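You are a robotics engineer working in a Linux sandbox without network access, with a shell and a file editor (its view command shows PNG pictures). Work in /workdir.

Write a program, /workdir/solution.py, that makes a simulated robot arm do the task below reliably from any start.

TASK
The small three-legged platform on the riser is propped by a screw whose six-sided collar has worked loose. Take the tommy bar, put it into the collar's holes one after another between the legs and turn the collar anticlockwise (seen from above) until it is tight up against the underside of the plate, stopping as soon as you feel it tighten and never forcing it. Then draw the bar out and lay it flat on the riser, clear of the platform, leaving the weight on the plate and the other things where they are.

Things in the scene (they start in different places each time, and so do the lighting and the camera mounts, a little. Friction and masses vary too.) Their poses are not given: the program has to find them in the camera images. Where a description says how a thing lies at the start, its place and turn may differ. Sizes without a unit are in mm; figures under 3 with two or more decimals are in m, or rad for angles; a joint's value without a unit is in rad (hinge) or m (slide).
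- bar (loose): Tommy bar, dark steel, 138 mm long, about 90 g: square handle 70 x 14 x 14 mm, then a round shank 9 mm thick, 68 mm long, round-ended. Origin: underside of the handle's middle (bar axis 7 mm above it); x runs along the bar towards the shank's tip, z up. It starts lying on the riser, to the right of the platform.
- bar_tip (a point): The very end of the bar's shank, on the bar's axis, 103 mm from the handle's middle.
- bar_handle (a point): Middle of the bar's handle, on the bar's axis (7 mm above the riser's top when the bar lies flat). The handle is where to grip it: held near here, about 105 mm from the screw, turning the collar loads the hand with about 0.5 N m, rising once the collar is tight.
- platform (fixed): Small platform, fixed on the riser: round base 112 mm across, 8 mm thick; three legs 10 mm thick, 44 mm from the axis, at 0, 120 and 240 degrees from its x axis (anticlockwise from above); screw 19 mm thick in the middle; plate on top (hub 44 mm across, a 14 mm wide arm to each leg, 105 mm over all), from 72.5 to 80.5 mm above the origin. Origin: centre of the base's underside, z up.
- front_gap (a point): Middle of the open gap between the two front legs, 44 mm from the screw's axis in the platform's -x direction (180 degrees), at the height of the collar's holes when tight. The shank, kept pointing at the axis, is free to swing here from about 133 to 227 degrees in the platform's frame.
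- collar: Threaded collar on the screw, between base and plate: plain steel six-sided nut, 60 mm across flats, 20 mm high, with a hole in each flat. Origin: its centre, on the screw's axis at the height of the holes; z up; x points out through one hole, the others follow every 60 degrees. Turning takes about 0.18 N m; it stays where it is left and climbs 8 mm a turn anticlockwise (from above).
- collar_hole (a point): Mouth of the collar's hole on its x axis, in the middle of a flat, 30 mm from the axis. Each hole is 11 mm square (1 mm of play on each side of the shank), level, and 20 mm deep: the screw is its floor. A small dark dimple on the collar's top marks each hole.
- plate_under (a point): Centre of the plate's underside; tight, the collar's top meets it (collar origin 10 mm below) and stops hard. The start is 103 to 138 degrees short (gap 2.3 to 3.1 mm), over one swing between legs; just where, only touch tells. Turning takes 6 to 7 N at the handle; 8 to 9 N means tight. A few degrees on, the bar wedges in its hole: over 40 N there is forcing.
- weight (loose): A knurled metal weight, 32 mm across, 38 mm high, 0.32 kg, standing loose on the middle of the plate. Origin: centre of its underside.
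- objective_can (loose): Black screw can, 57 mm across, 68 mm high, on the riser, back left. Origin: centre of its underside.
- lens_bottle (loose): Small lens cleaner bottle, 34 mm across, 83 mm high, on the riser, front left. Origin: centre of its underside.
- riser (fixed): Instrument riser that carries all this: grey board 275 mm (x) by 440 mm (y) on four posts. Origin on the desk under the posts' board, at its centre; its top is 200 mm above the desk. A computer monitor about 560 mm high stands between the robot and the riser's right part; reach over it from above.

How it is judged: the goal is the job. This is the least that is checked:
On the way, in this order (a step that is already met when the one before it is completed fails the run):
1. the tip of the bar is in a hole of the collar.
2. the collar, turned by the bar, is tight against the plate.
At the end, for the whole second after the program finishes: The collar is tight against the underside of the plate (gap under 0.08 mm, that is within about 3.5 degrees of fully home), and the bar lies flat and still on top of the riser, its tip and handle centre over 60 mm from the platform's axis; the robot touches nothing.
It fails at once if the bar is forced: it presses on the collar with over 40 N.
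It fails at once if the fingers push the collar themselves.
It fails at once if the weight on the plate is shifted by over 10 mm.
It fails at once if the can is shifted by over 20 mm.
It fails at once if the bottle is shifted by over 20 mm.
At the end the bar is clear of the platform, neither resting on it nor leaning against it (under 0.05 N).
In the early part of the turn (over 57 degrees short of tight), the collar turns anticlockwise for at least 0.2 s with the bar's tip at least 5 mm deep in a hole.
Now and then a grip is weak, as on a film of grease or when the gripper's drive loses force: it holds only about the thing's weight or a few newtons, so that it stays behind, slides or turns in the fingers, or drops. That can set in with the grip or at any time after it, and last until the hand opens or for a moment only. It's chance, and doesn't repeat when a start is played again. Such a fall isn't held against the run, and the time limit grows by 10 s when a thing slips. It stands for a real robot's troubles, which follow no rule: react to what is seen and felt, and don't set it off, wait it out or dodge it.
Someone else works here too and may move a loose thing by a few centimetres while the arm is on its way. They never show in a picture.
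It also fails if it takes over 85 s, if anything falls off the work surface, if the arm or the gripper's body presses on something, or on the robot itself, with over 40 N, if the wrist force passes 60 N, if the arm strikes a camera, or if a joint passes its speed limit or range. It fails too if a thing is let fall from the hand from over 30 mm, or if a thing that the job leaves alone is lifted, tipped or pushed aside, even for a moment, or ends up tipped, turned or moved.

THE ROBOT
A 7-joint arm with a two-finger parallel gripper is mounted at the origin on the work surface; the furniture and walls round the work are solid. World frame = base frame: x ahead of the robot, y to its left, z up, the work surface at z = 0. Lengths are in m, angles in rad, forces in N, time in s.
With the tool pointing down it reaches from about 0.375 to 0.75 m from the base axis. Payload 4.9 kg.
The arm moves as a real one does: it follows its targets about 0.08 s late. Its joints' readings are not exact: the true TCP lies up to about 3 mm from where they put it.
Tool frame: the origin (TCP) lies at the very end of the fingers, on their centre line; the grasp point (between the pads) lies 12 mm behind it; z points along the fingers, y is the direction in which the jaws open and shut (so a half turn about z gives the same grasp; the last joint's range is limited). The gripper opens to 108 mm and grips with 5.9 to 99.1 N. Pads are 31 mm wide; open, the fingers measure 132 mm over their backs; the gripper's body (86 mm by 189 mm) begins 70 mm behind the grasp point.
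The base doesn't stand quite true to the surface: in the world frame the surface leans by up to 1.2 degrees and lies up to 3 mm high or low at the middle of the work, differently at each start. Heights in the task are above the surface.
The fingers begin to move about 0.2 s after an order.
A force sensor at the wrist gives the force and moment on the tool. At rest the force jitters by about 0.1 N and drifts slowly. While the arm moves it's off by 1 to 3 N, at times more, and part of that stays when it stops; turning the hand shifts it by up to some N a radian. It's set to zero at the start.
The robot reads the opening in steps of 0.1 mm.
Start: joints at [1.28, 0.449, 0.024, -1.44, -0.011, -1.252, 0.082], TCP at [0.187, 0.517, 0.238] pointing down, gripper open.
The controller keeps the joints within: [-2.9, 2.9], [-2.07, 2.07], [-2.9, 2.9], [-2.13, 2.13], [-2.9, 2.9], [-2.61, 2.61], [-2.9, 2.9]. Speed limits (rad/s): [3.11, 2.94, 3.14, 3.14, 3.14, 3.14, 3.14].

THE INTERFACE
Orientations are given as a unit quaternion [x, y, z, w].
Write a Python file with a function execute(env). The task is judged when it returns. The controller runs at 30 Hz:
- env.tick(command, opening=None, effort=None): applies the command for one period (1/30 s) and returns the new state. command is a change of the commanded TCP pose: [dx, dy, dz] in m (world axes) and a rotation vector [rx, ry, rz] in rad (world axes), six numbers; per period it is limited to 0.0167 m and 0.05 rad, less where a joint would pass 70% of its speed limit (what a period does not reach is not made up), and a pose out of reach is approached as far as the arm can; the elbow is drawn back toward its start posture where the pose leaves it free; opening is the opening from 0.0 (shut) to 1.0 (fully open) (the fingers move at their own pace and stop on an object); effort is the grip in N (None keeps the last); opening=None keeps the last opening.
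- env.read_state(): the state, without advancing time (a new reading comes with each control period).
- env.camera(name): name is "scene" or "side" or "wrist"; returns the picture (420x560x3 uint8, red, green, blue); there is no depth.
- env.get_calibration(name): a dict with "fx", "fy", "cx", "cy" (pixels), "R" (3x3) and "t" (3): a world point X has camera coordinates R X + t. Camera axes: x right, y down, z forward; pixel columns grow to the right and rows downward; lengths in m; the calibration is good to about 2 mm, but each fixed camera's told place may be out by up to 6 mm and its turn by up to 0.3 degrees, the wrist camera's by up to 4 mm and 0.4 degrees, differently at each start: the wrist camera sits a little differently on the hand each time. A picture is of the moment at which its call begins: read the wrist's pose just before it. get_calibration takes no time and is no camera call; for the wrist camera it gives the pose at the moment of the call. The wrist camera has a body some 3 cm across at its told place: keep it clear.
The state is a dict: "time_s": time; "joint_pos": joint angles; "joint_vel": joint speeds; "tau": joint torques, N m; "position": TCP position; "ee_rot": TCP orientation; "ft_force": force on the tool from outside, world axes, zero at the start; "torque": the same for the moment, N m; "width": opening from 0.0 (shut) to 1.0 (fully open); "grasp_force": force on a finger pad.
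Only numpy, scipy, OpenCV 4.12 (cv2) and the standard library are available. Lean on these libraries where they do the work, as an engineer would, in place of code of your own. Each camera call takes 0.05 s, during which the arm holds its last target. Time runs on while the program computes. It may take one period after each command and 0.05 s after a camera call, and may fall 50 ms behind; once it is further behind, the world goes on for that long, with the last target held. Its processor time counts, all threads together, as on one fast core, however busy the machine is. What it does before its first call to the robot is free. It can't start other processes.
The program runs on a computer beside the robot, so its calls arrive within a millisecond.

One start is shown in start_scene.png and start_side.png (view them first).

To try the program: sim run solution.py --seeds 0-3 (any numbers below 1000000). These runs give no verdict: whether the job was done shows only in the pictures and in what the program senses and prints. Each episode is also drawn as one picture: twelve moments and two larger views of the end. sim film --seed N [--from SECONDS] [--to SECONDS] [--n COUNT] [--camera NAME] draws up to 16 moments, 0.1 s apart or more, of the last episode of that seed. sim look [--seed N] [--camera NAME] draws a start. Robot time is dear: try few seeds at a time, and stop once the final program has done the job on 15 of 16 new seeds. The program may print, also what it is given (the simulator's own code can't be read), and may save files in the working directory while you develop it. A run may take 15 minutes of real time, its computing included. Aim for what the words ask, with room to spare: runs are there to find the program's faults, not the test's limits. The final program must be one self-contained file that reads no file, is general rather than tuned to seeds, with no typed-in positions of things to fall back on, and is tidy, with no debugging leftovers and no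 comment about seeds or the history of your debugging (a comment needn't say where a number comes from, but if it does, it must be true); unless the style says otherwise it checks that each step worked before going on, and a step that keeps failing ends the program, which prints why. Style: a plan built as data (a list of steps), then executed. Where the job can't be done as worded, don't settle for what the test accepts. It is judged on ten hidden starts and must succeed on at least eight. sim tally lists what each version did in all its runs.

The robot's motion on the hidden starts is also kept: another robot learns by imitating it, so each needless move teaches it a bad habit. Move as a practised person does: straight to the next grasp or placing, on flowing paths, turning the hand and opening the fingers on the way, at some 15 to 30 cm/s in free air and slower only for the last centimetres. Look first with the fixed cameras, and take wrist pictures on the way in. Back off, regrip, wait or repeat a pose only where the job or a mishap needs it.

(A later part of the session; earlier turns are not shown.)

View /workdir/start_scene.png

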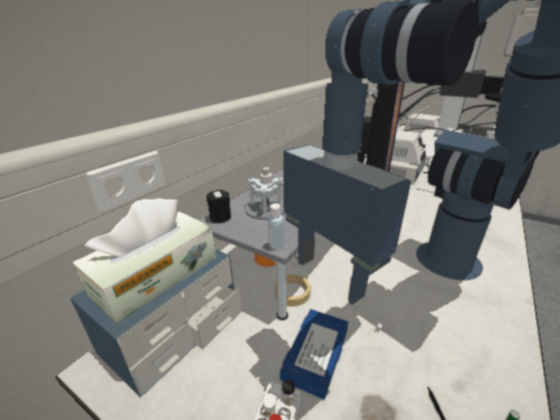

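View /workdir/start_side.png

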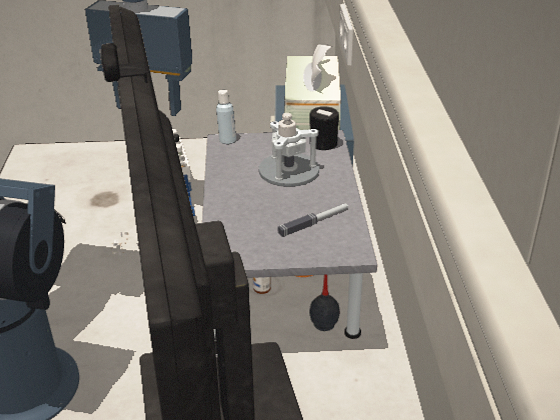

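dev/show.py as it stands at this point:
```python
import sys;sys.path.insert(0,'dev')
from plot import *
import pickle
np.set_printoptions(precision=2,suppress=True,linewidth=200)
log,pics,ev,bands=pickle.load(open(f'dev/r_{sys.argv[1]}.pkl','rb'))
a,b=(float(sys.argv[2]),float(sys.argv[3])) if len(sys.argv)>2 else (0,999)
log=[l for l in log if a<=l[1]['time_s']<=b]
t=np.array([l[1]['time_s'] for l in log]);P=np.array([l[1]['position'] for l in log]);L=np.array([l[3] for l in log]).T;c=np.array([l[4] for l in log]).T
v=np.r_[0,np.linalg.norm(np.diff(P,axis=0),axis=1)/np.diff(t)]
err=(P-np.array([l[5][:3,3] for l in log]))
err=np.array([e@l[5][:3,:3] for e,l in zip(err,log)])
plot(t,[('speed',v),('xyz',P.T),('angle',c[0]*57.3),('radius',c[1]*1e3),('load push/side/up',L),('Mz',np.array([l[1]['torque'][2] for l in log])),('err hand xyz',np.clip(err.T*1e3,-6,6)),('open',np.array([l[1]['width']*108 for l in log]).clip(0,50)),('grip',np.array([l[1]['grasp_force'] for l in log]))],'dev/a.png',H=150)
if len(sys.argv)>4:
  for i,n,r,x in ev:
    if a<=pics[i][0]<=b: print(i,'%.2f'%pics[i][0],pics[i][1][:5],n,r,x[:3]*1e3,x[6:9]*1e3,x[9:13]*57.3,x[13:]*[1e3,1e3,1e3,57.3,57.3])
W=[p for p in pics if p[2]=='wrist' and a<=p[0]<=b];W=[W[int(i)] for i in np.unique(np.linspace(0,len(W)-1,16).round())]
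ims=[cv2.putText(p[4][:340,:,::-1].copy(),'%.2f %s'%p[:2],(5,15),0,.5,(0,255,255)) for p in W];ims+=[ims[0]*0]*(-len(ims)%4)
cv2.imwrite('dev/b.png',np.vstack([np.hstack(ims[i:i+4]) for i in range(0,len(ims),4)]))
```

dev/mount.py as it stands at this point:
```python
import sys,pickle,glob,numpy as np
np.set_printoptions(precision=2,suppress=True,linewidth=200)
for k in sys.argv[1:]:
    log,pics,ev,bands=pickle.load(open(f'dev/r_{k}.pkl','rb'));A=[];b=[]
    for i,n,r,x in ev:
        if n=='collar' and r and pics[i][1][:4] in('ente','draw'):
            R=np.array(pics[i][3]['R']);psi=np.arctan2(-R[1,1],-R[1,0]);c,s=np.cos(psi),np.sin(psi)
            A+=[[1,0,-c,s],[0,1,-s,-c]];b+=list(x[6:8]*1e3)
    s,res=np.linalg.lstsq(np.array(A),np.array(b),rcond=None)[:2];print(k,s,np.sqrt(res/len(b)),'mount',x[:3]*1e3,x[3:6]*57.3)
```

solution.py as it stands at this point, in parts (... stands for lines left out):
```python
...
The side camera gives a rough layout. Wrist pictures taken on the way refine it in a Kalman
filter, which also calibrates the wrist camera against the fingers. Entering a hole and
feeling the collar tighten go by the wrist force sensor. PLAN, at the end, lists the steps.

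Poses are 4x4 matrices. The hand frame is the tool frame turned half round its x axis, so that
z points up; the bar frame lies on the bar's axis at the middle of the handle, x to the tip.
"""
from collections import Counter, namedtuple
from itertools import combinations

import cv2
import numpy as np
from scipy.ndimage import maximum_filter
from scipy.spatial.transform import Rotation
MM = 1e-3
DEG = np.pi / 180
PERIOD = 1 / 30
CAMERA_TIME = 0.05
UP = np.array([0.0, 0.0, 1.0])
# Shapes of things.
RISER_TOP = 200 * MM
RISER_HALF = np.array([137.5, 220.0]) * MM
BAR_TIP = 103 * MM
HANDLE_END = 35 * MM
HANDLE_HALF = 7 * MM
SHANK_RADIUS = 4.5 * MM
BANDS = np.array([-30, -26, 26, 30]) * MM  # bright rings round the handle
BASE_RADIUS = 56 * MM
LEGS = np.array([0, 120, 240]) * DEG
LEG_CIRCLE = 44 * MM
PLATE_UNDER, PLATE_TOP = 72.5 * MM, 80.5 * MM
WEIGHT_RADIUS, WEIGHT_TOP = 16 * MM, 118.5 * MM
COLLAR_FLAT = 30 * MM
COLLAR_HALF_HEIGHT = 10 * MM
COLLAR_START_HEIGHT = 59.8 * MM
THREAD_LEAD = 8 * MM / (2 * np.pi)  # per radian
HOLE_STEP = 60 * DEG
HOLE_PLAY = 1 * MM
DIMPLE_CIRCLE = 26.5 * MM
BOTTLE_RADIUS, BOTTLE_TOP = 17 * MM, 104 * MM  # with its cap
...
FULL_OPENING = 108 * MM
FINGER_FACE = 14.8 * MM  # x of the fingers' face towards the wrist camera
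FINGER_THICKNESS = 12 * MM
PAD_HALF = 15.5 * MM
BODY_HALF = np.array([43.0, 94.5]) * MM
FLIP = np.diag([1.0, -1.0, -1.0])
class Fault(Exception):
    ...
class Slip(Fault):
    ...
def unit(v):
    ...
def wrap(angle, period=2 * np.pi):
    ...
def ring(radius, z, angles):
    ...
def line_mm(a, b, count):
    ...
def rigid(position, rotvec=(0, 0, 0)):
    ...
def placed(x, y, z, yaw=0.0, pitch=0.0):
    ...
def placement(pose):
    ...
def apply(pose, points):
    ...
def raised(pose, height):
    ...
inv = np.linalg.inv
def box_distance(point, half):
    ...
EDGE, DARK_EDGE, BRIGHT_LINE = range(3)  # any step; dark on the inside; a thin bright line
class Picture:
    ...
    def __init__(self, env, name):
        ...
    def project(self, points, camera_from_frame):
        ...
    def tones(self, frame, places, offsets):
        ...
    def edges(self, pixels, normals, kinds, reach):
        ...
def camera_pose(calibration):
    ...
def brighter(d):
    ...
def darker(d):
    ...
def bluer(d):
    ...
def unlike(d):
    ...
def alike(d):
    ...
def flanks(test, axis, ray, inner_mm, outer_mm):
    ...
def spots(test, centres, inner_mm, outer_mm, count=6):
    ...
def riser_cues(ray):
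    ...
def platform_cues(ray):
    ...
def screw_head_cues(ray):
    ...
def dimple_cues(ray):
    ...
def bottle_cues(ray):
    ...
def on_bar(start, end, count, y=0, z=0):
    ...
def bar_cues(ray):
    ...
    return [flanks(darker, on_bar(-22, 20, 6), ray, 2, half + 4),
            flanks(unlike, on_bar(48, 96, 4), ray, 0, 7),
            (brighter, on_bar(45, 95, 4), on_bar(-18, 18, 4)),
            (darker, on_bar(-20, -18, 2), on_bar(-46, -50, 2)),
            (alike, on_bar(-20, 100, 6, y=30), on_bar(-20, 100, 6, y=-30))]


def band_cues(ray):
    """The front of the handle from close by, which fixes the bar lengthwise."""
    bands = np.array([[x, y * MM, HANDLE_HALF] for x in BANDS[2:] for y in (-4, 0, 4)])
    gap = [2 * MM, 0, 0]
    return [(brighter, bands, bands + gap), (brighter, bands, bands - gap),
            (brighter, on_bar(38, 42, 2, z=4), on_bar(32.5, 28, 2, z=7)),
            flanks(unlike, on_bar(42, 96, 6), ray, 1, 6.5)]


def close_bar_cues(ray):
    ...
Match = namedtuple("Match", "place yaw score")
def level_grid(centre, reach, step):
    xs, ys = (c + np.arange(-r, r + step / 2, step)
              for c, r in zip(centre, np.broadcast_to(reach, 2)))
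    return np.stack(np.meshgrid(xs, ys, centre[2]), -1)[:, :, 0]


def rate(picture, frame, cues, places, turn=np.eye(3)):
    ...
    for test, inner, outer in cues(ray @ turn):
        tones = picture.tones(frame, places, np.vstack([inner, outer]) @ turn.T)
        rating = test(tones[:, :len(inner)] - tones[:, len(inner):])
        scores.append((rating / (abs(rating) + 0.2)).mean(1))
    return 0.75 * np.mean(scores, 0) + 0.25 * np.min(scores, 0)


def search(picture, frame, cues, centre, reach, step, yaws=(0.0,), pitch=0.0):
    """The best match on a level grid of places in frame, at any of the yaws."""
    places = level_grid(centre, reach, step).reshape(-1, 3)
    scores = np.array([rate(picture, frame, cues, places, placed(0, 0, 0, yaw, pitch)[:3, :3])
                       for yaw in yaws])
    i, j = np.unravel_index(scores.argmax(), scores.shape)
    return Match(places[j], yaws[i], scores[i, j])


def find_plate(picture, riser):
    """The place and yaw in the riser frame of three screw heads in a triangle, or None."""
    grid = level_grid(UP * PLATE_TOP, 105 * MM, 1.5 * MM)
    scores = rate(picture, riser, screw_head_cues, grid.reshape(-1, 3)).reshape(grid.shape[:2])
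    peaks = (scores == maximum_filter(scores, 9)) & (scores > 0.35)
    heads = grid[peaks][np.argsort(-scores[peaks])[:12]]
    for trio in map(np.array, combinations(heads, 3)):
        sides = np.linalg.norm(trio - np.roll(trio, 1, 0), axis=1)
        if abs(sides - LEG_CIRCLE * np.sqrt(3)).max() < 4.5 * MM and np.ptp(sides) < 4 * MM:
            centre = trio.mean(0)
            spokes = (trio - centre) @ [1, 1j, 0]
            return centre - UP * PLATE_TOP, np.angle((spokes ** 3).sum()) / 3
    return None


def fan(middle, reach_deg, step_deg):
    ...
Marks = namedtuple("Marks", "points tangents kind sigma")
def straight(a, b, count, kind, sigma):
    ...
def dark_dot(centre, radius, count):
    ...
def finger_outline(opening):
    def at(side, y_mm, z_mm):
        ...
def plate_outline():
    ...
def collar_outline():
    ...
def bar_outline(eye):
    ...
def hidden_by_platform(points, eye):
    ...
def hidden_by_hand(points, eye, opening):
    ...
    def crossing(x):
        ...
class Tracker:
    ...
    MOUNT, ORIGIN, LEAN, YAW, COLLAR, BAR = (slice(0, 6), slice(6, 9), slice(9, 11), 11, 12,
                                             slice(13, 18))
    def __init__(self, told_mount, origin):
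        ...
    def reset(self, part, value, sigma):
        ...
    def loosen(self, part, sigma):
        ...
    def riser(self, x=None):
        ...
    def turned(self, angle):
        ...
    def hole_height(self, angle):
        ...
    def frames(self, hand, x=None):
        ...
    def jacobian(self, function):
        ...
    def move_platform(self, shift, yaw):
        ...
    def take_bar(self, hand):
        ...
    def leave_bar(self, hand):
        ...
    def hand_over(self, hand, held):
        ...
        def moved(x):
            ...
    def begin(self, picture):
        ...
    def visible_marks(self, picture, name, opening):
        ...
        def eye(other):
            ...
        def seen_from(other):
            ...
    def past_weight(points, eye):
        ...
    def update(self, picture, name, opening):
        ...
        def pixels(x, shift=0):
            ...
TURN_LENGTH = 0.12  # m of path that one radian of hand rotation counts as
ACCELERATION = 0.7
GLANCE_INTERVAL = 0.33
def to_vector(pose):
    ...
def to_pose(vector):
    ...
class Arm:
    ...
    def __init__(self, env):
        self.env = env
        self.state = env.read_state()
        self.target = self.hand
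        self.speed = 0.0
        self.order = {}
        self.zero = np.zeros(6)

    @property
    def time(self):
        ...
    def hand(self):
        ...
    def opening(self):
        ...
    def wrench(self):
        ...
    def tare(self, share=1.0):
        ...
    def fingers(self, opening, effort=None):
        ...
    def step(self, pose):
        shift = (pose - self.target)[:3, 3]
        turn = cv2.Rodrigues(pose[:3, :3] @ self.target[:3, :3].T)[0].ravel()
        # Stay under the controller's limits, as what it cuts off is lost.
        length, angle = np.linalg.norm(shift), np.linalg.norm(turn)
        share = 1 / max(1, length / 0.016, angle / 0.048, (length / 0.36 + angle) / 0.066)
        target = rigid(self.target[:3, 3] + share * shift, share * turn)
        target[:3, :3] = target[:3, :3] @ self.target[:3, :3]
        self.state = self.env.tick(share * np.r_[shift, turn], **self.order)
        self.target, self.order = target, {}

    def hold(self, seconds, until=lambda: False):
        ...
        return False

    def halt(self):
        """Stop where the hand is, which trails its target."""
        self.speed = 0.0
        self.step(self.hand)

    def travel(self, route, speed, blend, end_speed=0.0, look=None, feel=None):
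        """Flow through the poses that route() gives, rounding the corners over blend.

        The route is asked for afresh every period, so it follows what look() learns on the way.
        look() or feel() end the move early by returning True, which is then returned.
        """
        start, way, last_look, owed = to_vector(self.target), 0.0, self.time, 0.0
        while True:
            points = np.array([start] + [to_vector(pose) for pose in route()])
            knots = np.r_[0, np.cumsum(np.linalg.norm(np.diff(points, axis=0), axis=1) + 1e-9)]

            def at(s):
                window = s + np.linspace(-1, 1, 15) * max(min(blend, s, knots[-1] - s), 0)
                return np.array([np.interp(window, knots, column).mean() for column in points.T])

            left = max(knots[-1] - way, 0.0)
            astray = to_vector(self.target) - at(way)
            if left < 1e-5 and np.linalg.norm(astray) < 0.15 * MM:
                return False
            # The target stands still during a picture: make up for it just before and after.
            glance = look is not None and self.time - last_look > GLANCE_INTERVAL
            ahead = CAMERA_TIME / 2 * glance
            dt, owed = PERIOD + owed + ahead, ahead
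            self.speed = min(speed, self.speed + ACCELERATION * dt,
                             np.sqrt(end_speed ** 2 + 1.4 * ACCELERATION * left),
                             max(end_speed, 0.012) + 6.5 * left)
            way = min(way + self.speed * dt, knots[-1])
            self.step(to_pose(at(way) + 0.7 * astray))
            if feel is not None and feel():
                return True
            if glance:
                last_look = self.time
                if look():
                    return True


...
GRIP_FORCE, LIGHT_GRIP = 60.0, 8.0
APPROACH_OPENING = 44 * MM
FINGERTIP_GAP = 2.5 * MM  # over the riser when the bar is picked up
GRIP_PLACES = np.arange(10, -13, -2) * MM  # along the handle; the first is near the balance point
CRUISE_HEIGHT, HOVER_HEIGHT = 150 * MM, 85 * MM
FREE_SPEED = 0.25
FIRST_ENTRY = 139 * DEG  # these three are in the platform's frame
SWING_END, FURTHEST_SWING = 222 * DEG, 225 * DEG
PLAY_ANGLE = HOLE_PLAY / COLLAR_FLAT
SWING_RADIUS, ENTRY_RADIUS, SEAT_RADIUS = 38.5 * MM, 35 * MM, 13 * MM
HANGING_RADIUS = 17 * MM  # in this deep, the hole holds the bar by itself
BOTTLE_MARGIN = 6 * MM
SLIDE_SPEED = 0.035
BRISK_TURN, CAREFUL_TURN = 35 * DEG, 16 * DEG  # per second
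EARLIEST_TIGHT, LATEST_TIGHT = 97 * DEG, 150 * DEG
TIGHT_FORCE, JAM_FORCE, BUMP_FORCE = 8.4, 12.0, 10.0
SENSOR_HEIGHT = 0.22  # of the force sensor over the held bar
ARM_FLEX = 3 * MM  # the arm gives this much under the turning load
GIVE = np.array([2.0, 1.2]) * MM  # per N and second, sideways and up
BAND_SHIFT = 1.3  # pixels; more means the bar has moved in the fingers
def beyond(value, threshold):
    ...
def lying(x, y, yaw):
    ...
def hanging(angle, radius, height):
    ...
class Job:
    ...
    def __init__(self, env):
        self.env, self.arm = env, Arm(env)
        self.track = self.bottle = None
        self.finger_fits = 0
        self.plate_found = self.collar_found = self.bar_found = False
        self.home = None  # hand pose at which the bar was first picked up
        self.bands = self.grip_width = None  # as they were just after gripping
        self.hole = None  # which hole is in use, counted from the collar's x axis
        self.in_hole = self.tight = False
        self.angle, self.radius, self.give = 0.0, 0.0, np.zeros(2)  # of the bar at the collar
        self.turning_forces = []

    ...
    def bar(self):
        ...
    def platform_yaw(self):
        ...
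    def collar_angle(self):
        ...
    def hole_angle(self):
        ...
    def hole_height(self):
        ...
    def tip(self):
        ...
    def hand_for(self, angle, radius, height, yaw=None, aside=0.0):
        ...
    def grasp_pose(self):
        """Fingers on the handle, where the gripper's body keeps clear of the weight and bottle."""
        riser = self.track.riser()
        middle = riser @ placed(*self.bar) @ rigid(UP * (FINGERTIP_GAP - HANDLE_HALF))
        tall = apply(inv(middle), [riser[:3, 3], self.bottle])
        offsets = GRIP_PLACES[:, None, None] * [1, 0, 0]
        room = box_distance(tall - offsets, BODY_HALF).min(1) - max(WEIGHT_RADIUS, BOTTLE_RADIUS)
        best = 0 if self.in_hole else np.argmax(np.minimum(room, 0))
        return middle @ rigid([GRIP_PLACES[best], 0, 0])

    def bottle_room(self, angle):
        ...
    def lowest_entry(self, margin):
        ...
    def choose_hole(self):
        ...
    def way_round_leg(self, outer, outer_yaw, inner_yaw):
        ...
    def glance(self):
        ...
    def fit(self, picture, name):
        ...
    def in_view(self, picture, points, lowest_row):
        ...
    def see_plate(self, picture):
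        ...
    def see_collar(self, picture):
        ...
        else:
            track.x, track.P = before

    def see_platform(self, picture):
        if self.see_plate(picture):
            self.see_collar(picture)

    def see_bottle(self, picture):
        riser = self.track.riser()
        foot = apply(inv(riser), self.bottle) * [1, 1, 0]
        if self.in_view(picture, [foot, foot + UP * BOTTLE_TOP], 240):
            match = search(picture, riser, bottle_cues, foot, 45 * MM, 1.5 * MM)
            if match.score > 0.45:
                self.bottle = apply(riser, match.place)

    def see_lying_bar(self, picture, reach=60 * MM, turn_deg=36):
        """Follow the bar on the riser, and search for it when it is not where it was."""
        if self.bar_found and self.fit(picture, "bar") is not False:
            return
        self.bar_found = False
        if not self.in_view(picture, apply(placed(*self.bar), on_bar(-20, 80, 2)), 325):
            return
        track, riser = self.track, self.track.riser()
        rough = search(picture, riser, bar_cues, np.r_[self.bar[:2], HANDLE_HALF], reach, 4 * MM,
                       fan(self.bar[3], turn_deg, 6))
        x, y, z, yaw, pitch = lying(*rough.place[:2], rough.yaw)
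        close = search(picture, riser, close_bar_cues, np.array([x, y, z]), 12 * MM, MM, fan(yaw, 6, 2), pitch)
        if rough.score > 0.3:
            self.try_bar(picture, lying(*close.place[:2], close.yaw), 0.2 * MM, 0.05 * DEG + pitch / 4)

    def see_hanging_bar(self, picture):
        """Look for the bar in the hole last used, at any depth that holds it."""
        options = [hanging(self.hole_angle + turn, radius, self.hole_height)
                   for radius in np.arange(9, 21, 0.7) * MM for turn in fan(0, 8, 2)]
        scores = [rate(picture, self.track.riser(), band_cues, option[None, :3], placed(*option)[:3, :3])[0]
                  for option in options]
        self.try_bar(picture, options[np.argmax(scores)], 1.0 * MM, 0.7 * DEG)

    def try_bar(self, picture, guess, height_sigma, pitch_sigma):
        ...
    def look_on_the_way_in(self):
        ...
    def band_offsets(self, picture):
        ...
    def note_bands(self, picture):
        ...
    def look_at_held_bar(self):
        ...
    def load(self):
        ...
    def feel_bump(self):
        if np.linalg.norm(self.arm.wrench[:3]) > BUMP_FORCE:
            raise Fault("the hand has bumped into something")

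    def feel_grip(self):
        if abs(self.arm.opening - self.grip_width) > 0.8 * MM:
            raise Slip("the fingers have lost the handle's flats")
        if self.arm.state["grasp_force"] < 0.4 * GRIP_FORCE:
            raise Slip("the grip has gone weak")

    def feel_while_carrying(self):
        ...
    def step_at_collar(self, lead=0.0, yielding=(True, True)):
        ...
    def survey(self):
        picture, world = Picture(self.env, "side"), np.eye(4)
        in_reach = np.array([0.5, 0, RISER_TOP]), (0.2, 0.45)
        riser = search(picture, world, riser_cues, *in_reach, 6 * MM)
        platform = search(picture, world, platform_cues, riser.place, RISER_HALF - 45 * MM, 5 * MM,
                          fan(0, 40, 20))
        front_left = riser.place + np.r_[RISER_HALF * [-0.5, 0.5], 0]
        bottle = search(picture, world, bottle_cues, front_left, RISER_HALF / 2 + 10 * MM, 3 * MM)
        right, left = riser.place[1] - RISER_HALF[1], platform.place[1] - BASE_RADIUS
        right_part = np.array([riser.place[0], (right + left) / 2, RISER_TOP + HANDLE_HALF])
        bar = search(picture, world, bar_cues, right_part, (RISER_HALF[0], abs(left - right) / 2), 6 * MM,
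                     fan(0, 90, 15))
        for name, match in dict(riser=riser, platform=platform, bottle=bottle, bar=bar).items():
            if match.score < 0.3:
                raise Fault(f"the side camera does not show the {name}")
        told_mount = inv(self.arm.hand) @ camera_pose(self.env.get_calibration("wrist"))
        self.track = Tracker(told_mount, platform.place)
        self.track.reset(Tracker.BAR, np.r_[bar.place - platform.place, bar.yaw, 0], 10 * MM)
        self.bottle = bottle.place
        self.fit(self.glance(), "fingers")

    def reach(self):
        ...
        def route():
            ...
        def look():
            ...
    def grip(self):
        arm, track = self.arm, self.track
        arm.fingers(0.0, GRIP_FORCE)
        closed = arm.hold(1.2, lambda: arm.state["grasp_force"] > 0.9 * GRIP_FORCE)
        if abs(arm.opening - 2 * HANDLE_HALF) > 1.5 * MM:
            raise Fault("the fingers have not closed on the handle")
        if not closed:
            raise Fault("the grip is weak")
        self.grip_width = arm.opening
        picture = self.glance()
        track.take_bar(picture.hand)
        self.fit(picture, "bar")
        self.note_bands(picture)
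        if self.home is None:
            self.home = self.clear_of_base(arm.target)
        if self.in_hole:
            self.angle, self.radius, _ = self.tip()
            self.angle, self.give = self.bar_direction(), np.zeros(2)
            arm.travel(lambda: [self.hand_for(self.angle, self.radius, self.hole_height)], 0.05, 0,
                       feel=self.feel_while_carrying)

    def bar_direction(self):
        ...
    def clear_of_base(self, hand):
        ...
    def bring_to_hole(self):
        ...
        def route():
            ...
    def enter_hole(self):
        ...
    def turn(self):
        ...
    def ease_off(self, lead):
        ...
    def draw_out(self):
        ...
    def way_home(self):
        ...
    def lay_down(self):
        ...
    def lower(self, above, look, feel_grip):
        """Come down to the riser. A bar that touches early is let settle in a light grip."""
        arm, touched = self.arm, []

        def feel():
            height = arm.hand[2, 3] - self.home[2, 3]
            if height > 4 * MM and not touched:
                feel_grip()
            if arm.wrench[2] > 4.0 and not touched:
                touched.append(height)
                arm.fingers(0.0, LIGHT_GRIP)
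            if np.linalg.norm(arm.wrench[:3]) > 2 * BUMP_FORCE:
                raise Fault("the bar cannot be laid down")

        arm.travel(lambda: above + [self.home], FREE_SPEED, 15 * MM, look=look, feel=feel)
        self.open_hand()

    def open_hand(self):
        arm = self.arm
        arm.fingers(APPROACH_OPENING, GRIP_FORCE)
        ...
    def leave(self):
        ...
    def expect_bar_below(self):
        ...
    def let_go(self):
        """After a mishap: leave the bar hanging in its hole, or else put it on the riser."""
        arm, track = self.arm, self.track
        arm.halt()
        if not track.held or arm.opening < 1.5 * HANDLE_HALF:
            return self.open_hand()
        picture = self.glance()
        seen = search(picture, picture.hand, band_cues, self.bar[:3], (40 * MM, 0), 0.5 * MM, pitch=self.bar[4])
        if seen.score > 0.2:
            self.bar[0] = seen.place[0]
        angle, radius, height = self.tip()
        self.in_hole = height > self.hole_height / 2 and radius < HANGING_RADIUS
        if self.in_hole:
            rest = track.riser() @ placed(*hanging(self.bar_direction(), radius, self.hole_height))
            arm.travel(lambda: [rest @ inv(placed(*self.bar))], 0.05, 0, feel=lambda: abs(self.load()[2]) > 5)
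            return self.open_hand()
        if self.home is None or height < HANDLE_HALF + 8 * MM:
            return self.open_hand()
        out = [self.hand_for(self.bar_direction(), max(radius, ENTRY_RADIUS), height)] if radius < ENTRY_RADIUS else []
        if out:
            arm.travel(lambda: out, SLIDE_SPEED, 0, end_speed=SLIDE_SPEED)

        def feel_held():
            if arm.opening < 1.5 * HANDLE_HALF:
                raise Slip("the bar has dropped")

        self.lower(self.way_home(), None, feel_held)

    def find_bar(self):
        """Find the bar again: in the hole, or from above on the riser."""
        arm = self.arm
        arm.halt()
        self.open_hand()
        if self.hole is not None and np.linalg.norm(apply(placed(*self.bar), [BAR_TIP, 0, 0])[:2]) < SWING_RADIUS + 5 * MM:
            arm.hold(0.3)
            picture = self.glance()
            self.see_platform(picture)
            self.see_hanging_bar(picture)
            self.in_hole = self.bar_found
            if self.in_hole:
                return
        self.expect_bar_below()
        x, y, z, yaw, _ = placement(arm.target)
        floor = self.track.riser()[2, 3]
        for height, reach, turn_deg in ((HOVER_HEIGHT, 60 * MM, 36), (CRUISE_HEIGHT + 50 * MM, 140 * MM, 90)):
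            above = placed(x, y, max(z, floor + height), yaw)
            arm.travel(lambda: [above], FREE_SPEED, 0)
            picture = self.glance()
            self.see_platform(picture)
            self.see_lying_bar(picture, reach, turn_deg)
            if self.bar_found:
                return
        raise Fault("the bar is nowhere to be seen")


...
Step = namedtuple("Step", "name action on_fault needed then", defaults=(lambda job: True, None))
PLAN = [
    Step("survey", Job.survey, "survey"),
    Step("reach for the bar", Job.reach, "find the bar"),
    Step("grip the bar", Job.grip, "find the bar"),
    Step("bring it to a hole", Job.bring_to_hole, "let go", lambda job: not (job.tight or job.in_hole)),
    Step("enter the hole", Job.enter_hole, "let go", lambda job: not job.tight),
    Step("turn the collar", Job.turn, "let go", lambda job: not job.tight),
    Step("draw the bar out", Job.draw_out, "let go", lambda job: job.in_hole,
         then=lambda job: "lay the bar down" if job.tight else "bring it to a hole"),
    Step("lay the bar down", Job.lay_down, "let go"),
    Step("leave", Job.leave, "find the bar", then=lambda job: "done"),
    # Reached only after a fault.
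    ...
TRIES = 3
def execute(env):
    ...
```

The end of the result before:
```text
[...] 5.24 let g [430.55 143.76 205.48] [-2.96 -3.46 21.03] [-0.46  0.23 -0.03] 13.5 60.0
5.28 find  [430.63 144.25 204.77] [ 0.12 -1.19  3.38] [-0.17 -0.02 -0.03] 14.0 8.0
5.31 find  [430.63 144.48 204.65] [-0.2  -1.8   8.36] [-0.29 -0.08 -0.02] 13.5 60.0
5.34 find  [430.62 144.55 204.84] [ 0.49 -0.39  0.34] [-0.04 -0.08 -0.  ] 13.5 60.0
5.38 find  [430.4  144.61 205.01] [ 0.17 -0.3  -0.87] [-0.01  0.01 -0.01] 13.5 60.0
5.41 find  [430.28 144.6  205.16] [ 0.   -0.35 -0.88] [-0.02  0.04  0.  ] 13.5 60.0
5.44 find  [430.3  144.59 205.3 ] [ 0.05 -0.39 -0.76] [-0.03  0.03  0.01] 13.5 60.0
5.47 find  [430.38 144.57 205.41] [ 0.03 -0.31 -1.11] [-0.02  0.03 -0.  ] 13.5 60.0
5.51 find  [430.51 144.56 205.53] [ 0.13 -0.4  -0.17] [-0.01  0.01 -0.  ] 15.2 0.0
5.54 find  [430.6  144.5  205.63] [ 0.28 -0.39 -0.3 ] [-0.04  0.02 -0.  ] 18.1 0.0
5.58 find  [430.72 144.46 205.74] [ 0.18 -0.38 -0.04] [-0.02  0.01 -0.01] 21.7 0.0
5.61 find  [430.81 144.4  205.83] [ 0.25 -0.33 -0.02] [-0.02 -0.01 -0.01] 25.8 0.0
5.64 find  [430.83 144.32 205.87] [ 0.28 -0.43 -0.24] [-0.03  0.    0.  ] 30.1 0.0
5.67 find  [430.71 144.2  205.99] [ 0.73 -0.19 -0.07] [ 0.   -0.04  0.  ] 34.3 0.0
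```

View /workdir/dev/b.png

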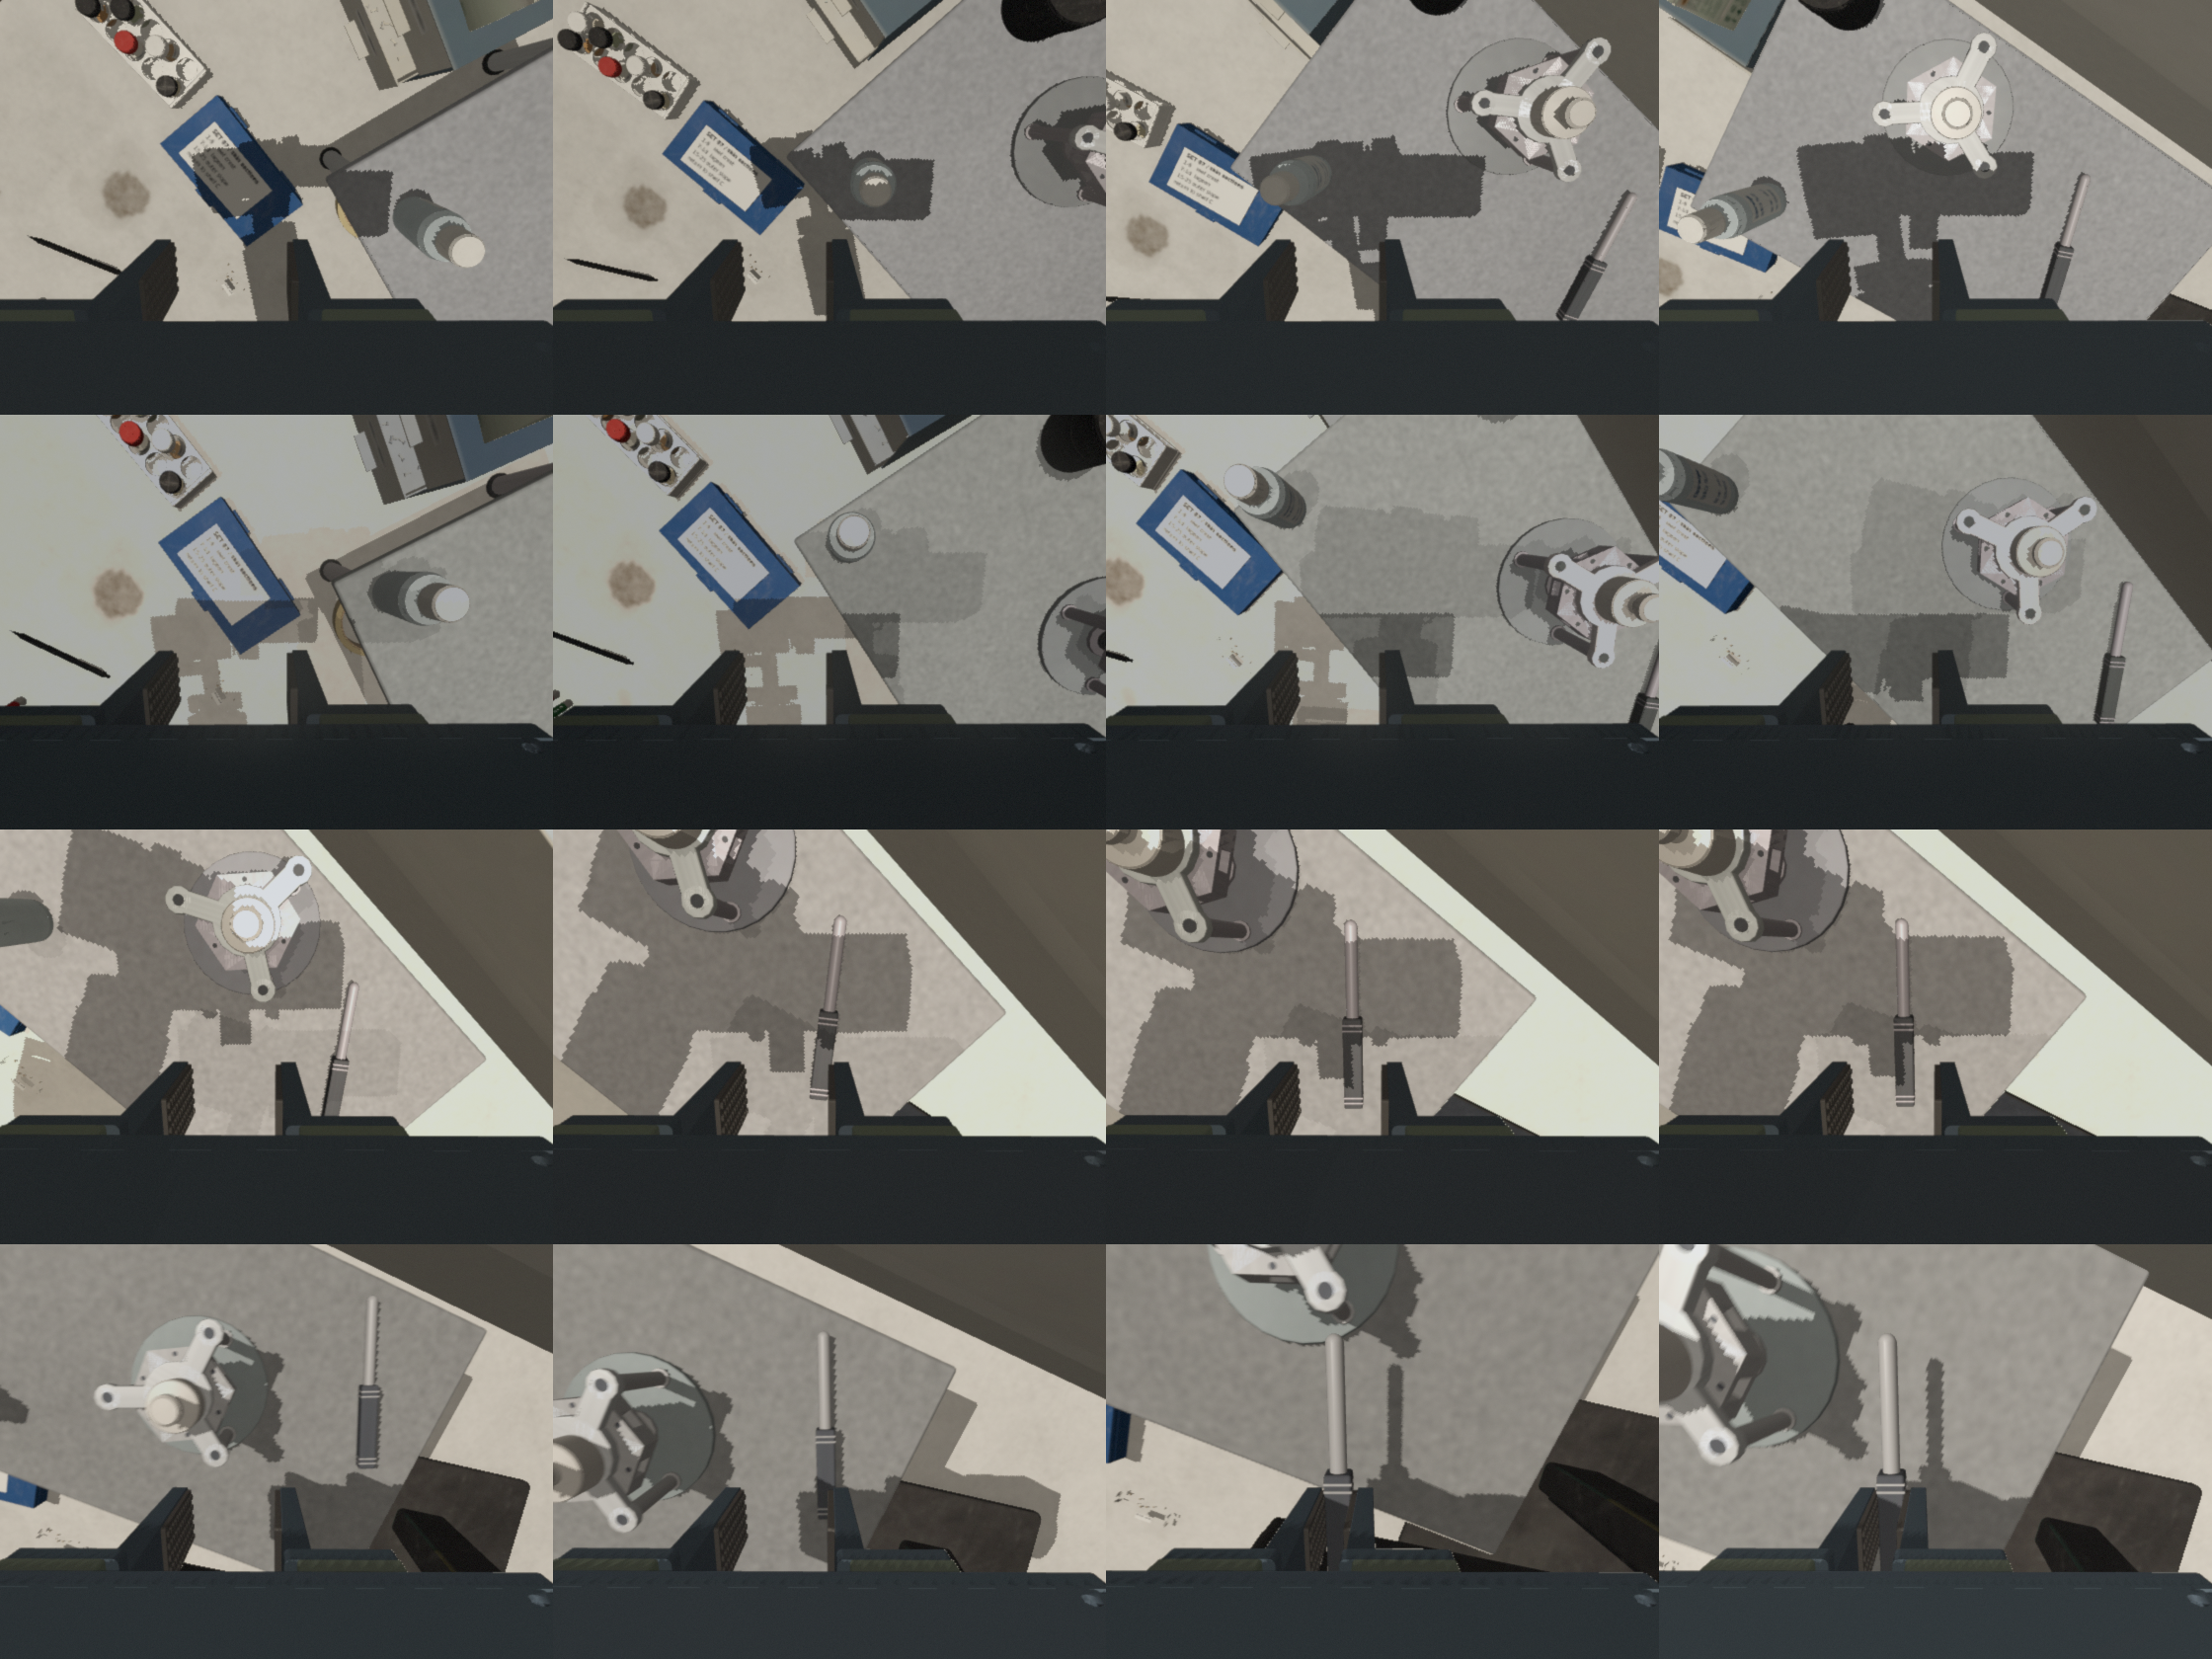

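```bash
cd /workdir; cat > dev/replay.py <<'E'
import sys,pickle,numpy as np,cv2,importlib
sys.path.insert(0,'.');import solution as S
np.set_printoptions(precision=2,suppress=True,linewidth=200)
class Env:
    def __init__(s,k): s.log,s.pics,s.ev,_=pickle.load(open(f'dev/r_{k}.pkl','rb'));s.i=0;s.T=np.array([l[1]['time_s'] for l in s.log])
    def read_state(s): return s.log[max(0,np.searchsorted(s.T,s.pics[s.i][0]-.04)-1)][1]
    def get_calibration(s,n): return s.pics[s.i][3]
    def camera(s,n): s.i+=1;return s.pics[s.i-1][4]
def replay(k,verbose=False):
    e=Env(k);j=S.Job(e);out=[]
    U=S.Tracker.update;se=S.search
    def u(t,p,n,o):
        r=U(t,p,n,o);out.append((e.i-1,n,r));return r
    def s2(*a,**kw):
        m=se(*a,**kw)
        if verbose: print('   search',e.i-1,a[2].__name__,m.place*1e3,round(m.yaw*57.3,1),round(float(m.score),2))
        return m
    S.Tracker.update=u;S.search=s2
    j.survey();b0=j.bottle.copy()
    while e.pics[e.i][1].startswith('reach'):
        j.arm.state=e.read_state();j.look_on_the_way_in()
        if verbose: print(e.i-1,j.bar_found,j.bar*[1e3,1e3,1e3,57.3,57.3],j.bottle*1e3)
    print(k,'bottle',b0[:2]*1e3,j.bottle[:2]*1e3,'bar',j.bar_found,'collar',j.collar_found,round((j.collar_angle*57.3)%60,1),[(i,n) for i,n,r in out if r is False],'fits',[sum(r is True and n==m for i,n,r in out) for m in('plate','collar','bar')])
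    S.Tracker.update=U;S.search=se
    return e,j
if __name__=='__main__':
    import glob
    for k in sys.argv[1:] or [f[6:-4] for f in sorted(glob.glob('dev/r_*.pkl'))]: replay(k,len(sys.argv)>1)
E
python3 dev/replay.py 4215090; python3 dev/show.py 4215090 21 25 v
```

```text
   search 0 riser_cues [432. 252. 200.] 0.0 0.6
   search 0 platform_cues [499.5 262.  200. ] 0.0 0.59
   search 0 bottle_cues [371.5 395.  200. ] 0.0 0.52
   search 0 bar_cues [438.5  92.  207. ] 45.0 0.71
2 False [ -61. -170.    7.   45.    0.] [371.5 395.  200. ]
3 False [ -61. -170.    7.   45.    0.] [371.5 395.  200. ]
   search 4 bottle_cues [-125.  124.    0.] 0.0 0.51
4 False [ -61. -170.    7.   45.    0.] [374.5 386.  200. ]
   search 5 bottle_cues [-128.  124.    0.] 0.0 0.56
5 False [ -61. -170.    7.   45.    0.] [371.5 386.  200. ]
   search 6 bottle_cues [-169.11  126.82   -0.  ] 0.0 0.43
6 False [ -67.5 -167.5    7.    45.     0. ] [371.5 386.  200. ]
   search 7 bar_cues [ -75.5 -119.5    7. ] 51.0 0.51
   search 7 close_bar_cues [ -85.5  -127.5     8.58] 47.0 0.26
7 False [ -67.5 -167.5    7.    45.     0. ] [371.5 386.  200. ]
   search 8 bar_cues [ -59.5 -183.5    7. ] 75.0 0.48
   search 8 close_bar_cues [ -59.5 -178.5    7. ] 75.0 0.28
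8 False [ -67.5 -167.5    7.    45.     0. ] [371.5 386.  200. ]
   search 9 bar_cues [ -51.5 -151.5    7. ] 33.0 0.55
   search 9 close_bar_cues [ -51.5 -155.5    7. ] 39.0 0.67
9 True [ -51.67 -155.76    6.98   37.81    0.  ] [371.5 386.  200. ]
4215090 bottle [371.5 395. ] [371.5 386. ] bar True collar True 48.7 [(8, 'bar')] fits [3, 3, 1]
32 22.15 leave bar False [ 0.35  2.62 -1.97] [505.02 261.09 202.77] [  0.93   0.05  -1.91 113.05] [ -48.2  -149.44    7.     36.11    0.  ]
33 22.40 find  plate True [ 0.35  2.71 -2.03] [504.89 260.98 202.84] [  0.93   0.02  -1.91 113.04] [ -52.2  -155.44    7.     38.11    0.  ]
33 22.40 find  collar True [ 0.35  2.72 -2.03] [504.88 260.94 202.84] [  0.93   0.04  -1.91 113.01] [ -52.2  -155.44    7.     38.11    0.  ]
33 22.40 find  bar False [ 0.35  2.72 -2.03] [504.88 260.94 202.84] [  0.93   0.04  -1.91 113.01] [ -47.2  -150.44    7.     38.11    0.  ]
34 23.38 find  plate True [ 0.34  2.83 -2.1 ] [504.76 260.86 202.89] [  0.93   0.01  -1.92 113.01] [ -52.2  -155.44    7.     38.11    0.  ]
34 23.38 find  collar True [ 0.35  2.83 -2.1 ] [504.76 260.82 202.91] [  0.93   0.01  -1.92 112.99] [ -52.2  -155.44    7.     38.11    0.  ]
34 23.38 find  bar True [ 0.35  2.85 -2.11] [504.79 260.78 202.99] [  0.91   0.    -1.92 112.99] [ -52.46 -155.38    7.01   38.53   -0.  ]
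35 23.77 reach plate True [ 0.36  2.85 -2.11] [504.78 260.8  202.99] [  0.91   0.    -1.92 112.99] [ -52.46 -155.38    7.01   38.53   -0.  ]
35 23.77 reach collar True [ 0.35  2.85 -2.11] [504.76 260.77 202.99] [  0.91   0.02  -1.92 112.96] [ -52.44 -155.37    7.01   38.53   -0.  ]
35 23.77 reach bar True [ 0.36  2.85 -2.11] [504.77 260.83 202.93] [  0.92   0.01  -1.92 112.96] [ -52.42 -155.4     7.     38.58   -0.  ]
36 24.16 reach plate True [ 0.35  2.89 -2.13] [504.91 260.9  202.92] [  0.93  -0.    -1.92 112.96] [ -52.43 -155.41    7.     38.58   -0.  ]
36 24.16 reach collar True [ 0.34  2.89 -2.14] [504.96 260.88 202.95] [  0.92  -0.01  -1.92 112.96] [ -52.43 -155.39    7.     38.58   -0.  ]
36 24.16 reach bar True [ 0.35  2.9  -2.14] [504.97 260.95 202.86] [  0.94  -0.02  -1.92 112.96] [ -52.42 -155.46    6.98   38.54    0.  ]
37 24.54 reach plate None [ 0.35  2.9  -2.14] [504.97 260.95 202.86] [  0.94  -0.02  -1.92 112.96] [ -52.42 -155.46    6.98   38.54    0.  ]
37 24.54 reach bar True [ 0.35  2.95 -2.17] [505.21 261.23 202.4 ] [  1.01  -0.06  -1.92 112.96] [ -52.48 -155.63    6.95   38.55    0.  ]
```

```bash
cd /workdir; python3 - <<'E'
s=open('solution.py').read()
def rep(a,b):
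    global s
    assert s.count(a)==1,(a,s.count(a));s=s.replace(a,b)
def between(a,b,new):
    global s
    i=s.index(a);j=s.index(b,i);s=s[:i]+new+s[j:]
between("def band_cues(","Match = ",'''def neck_cues(ray):
    """The two front bands and the root of the shank, about the bar's point NECK."""
    def across(x):
        return line_mm([x, -3.5, 7], [x, 3.5, 7], 2)
    return [(brighter, across(band), across(beside))
            for band, beside in ((-2, -4), (-2, 0), (2, 0), (2, 4.2))] + [
        (brighter, on_bar(11, 14, 2, z=4), on_bar(0, -7, 2, z=7))]


def shank_cues(ray):
    """The whole front of the bar, about the same point."""
    return neck_cues(ray) + [flanks(unlike, on_bar(14, 68, 8), ray, 1, 6.5),
                             flanks(darker, on_bar(-24, -6, 4), ray, 4, 11),
                             (brighter, on_bar(20, 68, 6), on_bar(-20, -6, 6))]


''')
rep("BANDS = np.array([-30, -26, 26, 30]) * MM  # bright rings round the handle\n","BANDS = np.array([-30, -26, 26, 30]) * MM  # bright rings round the handle\nNECK = np.array([28 * MM, 0, 0])  # between the front bands\n")
rep("""    xs, ys = (c + np.arange(-r, r + step / 2, step)
              for c, r in zip(centre, np.broadcast_to(reach, 2)))""","""    xs, ys = (c + np.arange(-r, r + d / 2, d)
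              for c, r, d in zip(centre, np.broadcast_to(reach, 2), np.broadcast_to(step, 2)))""")
rep("def find_plate(",'''def find_neck(picture, riser, guess, reach, turn_deg):
    """The best match of a lying bar near the placement guess; its place is the handle's middle."""
    centre, candidates = apply(placed(*guess), NECK), []
    for yaw in fan(guess[3], turn_deg, 10):
        frame = placed(*centre, yaw)
        match = search(picture, riser @ frame, neck_cues, np.zeros(3), reach, (MM, 3 * MM))
        candidates.append(Match(apply(frame, match.place), yaw, match.score))
    best = None
    for rough in sorted(candidates, key=lambda match: -match.score)[:3]:
        frame = placed(*rough.place, rough.yaw)
        match = search(picture, riser @ frame, shank_cues, np.zeros(3), (1.5 * MM, 5 * MM),
                       (0.5 * MM, MM), fan(0, 20, 2))
        if best is None or match.score > best.score:
            middle = apply(frame @ placed(*match.place, match.yaw), -NECK)
            best = Match(middle, rough.yaw + match.yaw, match.score)
    return best


def find_plate(''')
between("    def see_bottle(","    def see_lying_bar(",'''    def see_bottle(self, picture):
        """Pool the views: shadows and clutter mislead each in a different place."""
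        riser = self.track.riser()
        foot = apply(inv(riser), self.bottle) * [1, 1, 0]
        if self.in_view(picture, [foot, foot + UP * BOTTLE_TOP], 260):
            places = apply(inv(riser), self.bottle_places) * [1, 1, 0]
            self.bottle_scores += rate(picture, riser, bottle_cues, places)
            self.bottle = self.bottle_places[self.bottle_scores.argmax()]

''')
rep("        self.bottle = bottle.place\n","""        self.bottle = bottle.place
        self.bottle_places = level_grid(bottle.place, 48 * MM, 1.5 * MM).reshape(-1, 3)
        self.bottle_scores = rate(picture, world, bottle_cues, self.bottle_places)
""")
rep("self.track = self.bottle = None","self.track = self.bottle = self.bottle_places = self.bottle_scores = None")
between("        if not self.in_view(picture, apply(placed(*self.bar), on_bar(-20","    def see_hanging_bar(",'''        if not self.in_view(picture, apply(placed(*self.bar), on_bar(20, 70, 2)), 300):
            return
        match = find_neck(picture, self.track.riser(), self.bar, reach, turn_deg)
        if match.score > 0.3:
            guess = lying(*match.place[:2], match.yaw)
            self.try_bar(picture, guess, 0.2 * MM + 30 * MM * guess[4], 0.05 * DEG + guess[4] / 4)

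''')
rep("turn_deg=36","turn_deg=30");rep("60 * MM, 36)","60 * MM, 30)")
rep("""        scores = [rate(picture, self.track.riser(), band_cues, option[None, :3], placed(*option)[:3, :3])[0]
                  for option in options]
""","""        riser = self.track.riser()
        scores = [rate(picture, riser @ placed(*option), neck_cues, NECK[None])[0] for option in options]
""")
rep("for turn in fan(0, 8, 2)]","for turn in fan(0, 4, 2)]")
rep("""        seen = search(picture, picture.hand, band_cues, self.bar[:3], (40 * MM, 0), 0.5 * MM, pitch=self.bar[4])
        if seen.score > 0.2:
            self.bar[0] = seen.place[0]
""","""        seen = search(picture, picture.hand @ placed(*self.bar), neck_cues, NECK, (40 * MM, 0), 0.5 * MM)
        if seen.score > 0.3:
            self.bar[0] += seen.place[0] - NECK[0]
""")
rep("yaws=(0.0,), pitch=0.0):","yaws=(0.0,)):");rep("placed(0, 0, 0, yaw, pitch)[:3, :3])","placed(0, 0, 0, yaw)[:3, :3])")
# debouncing
rep("""        self.zero = np.zeros(6)
""","""        self.zero = np.zeros(6)
        self.recent = deque([self.state], maxlen=7)
""")
rep("import Counter, namedtuple","import Counter, deque, namedtuple")
rep("        self.target, self.order = target, {}\n","        self.target, self.order = target, {}\n        self.recent.append(self.state)\n")
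rep("    def tare(",'''    @property
    def lasting_force(self):
        """The size of the force, leaving out knocks of a single period."""
        return min(np.linalg.norm(state["ft_force"] - self.zero[:3]) for state in list(self.recent)[-2:])

    def tare(''')
rep("if np.linalg.norm(self.arm.wrench[:3]) > BUMP_FORCE:","if self.arm.lasting_force > BUMP_FORCE:")
rep("if np.linalg.norm(arm.wrench[:3]) > 2 * BUMP_FORCE:","if arm.lasting_force > 2 * BUMP_FORCE:")
rep("""self.arm.state["grasp_force"] < 0.4 * GRIP_FORCE""","""max(state["grasp_force"] for state in self.arm.recent) < 0.4 * GRIP_FORCE""")
rep("def travel(self, route, speed, blend, end_speed=0.0, look=None, feel=None):","def travel(self, route, speed, blend, end_speed=0.0, look=None, feel=None, braking=6.5):")
rep("+ 6.5 * left)","+ braking * left)")
rep("""        look() or feel() end the move early by returning True, which is then returned.
""","""        feel() ends the move early by returning True. Near the end the speed is braking times
        the way left.
""")
rep("""            if feel is not None and feel():
                return True
            if glance:
                last_look = self.time
                if look():
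                    return True
""","""            if feel is not None and feel():
                return
            if glance:
                last_look = self.time
                look()
""")
rep("""< 0.15 * MM:
                return False""","""< 0.15 * MM:
                return""")
rep("self.home = self.clear_of_base(arm.target)","self.home = self.clear_of_base(arm.target) @ rigid(UP * self.bar[2])")
rep("self.home = None  # hand pose at which the bar was first picked up","self.home = None  # pose of the gripped point of the bar's axis when first picked up")
rep("""        arm, touched = self.arm, []

        def feel():
            height = arm.hand[2, 3] - self.home[2, 3]""","""        arm, touched = self.arm, []
        down = self.home @ rigid(UP * (0.4 * MM - self.bar[2]))

        def feel():
            height = arm.hand[2, 3] - down[2, 3]""")
rep("above + [self.home], FREE_SPEED, 15 * MM, look=look, feel=feel)","above + [down], FREE_SPEED, 15 * MM, look=look, feel=feel, braking=4)")
open('solution.py','w').write(s)
E
python3 dev/replay.py; cat > dev/bartest.py <<'E'
import sys,glob,time;sys.path.insert(0,'dev')
from replay import *
rng=np.random.default_rng(0);bad=n=0;T=[];sc=[]
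for f in sorted(glob.glob('dev/r_*.pkl')):
    e=Env(f[6:-4]);j=S.Job(e);j.survey()
    good={i:x for i,nm,r,x in e.ev if nm=='bar' and r and e.pics[i][1][:4] in('reac','leav','find')}
    if not good: continue
    for i,p in enumerate(e.pics):
        if p[2]!='wrist' or p[1][:4] not in('reac','leav'): continue
        k=min(good,key=lambda g:abs(g-i)+(.5 if g<i else 0));x=good[k]
        if abs(k-i)>2: continue
        for rep in range(2):
            e.i=i;j.arm.state=e.read_state();j.track.x=x.copy();j.track.P=np.diag(np.r_[[3e-4]*3,[1e-3]*3,[5e-4]*3,[3e-3]*4,[1e-3]*5]**2);j.track.last_hand=None
            pic=j.glance();j.track.x[13:17]+=rng.uniform(-1,1,4)*[.03,.03,0,.3];j.bar_found=False
            if not j.in_view(pic,S.apply(S.placed(*j.bar),S.on_bar(20,70,2)),300): continue
            t=time.process_time();j.see_lying_bar(pic);T.append(time.process_time()-t);n+=1
            d=(j.bar-x[13:])*[1e3,1e3,1e3,57.3,57.3]
            if not j.bar_found or abs(d).max()>2.5: bad+=1;print(f,i,k,j.bar_found,d)
print(bad,n,np.median(T))
E
OMP_NUM_THREADS=1 python3 dev/bartest.py
```

```text
4149349 bottle [344.5 413. ] [343.  402.5] bar True collar True 45.9 [] fits [3, 3, 5]
4215090 bottle [371.5 395. ] [373. 386.] bar True collar True 48.7 [] fits [3, 3, 4]
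4247135 bottle [338.5 407. ] [332.5 414.5] bar True collar True 20.6 [] fits [4, 3, 6]
4358156 bottle [359.5 431. ] [364. 416.] bar True collar True 28.6 [(7, 'bar'), (8, 'plate')] fits [4, 4, 4]
4410369 bottle [347.5 395. ] [343. 413.] bar True collar True 59.5 [] fits [4, 4, 5]
4422867 bottle [341.5 455. ] [340. 449.] bar True collar True 16.7 [] fits [3, 3, 4]
dev/r_4247135.pkl 6 7 True [ 1.3  -0.97 -0.01 -4.61  0.  ]
dev/r_4247135.pkl 7 7 True [-0.45  1.25 -0.01 -4.6   0.  ]
dev/r_4247135.pkl 7 7 True [-0.32  0.97 -0.01 -4.69  0.  ]
dev/r_4358156.pkl 8 8 True [ 1.36 -2.69  0.02  3.37 -0.  ]
dev/r_4410369.pkl 6 6 True [ 1.15 -3.04 -0.01  2.48  0.  ]
dev/r_4410369.pkl 7 7 True [ 0.95 -2.68  0.01  1.31 -0.  ]
dev/r_4410369.pkl 8 8 True [ 1.   -2.79  0.02  0.69  0.  ]
dev/r_4410369.pkl 8 8 True [ 1.07 -2.81  0.03  0.86  0.  ]
dev/r_4410369.pkl 9 9 True [ 1.15 -2.75  0.06  1.4   0.  ]
9 81 0.05479469399999992
```

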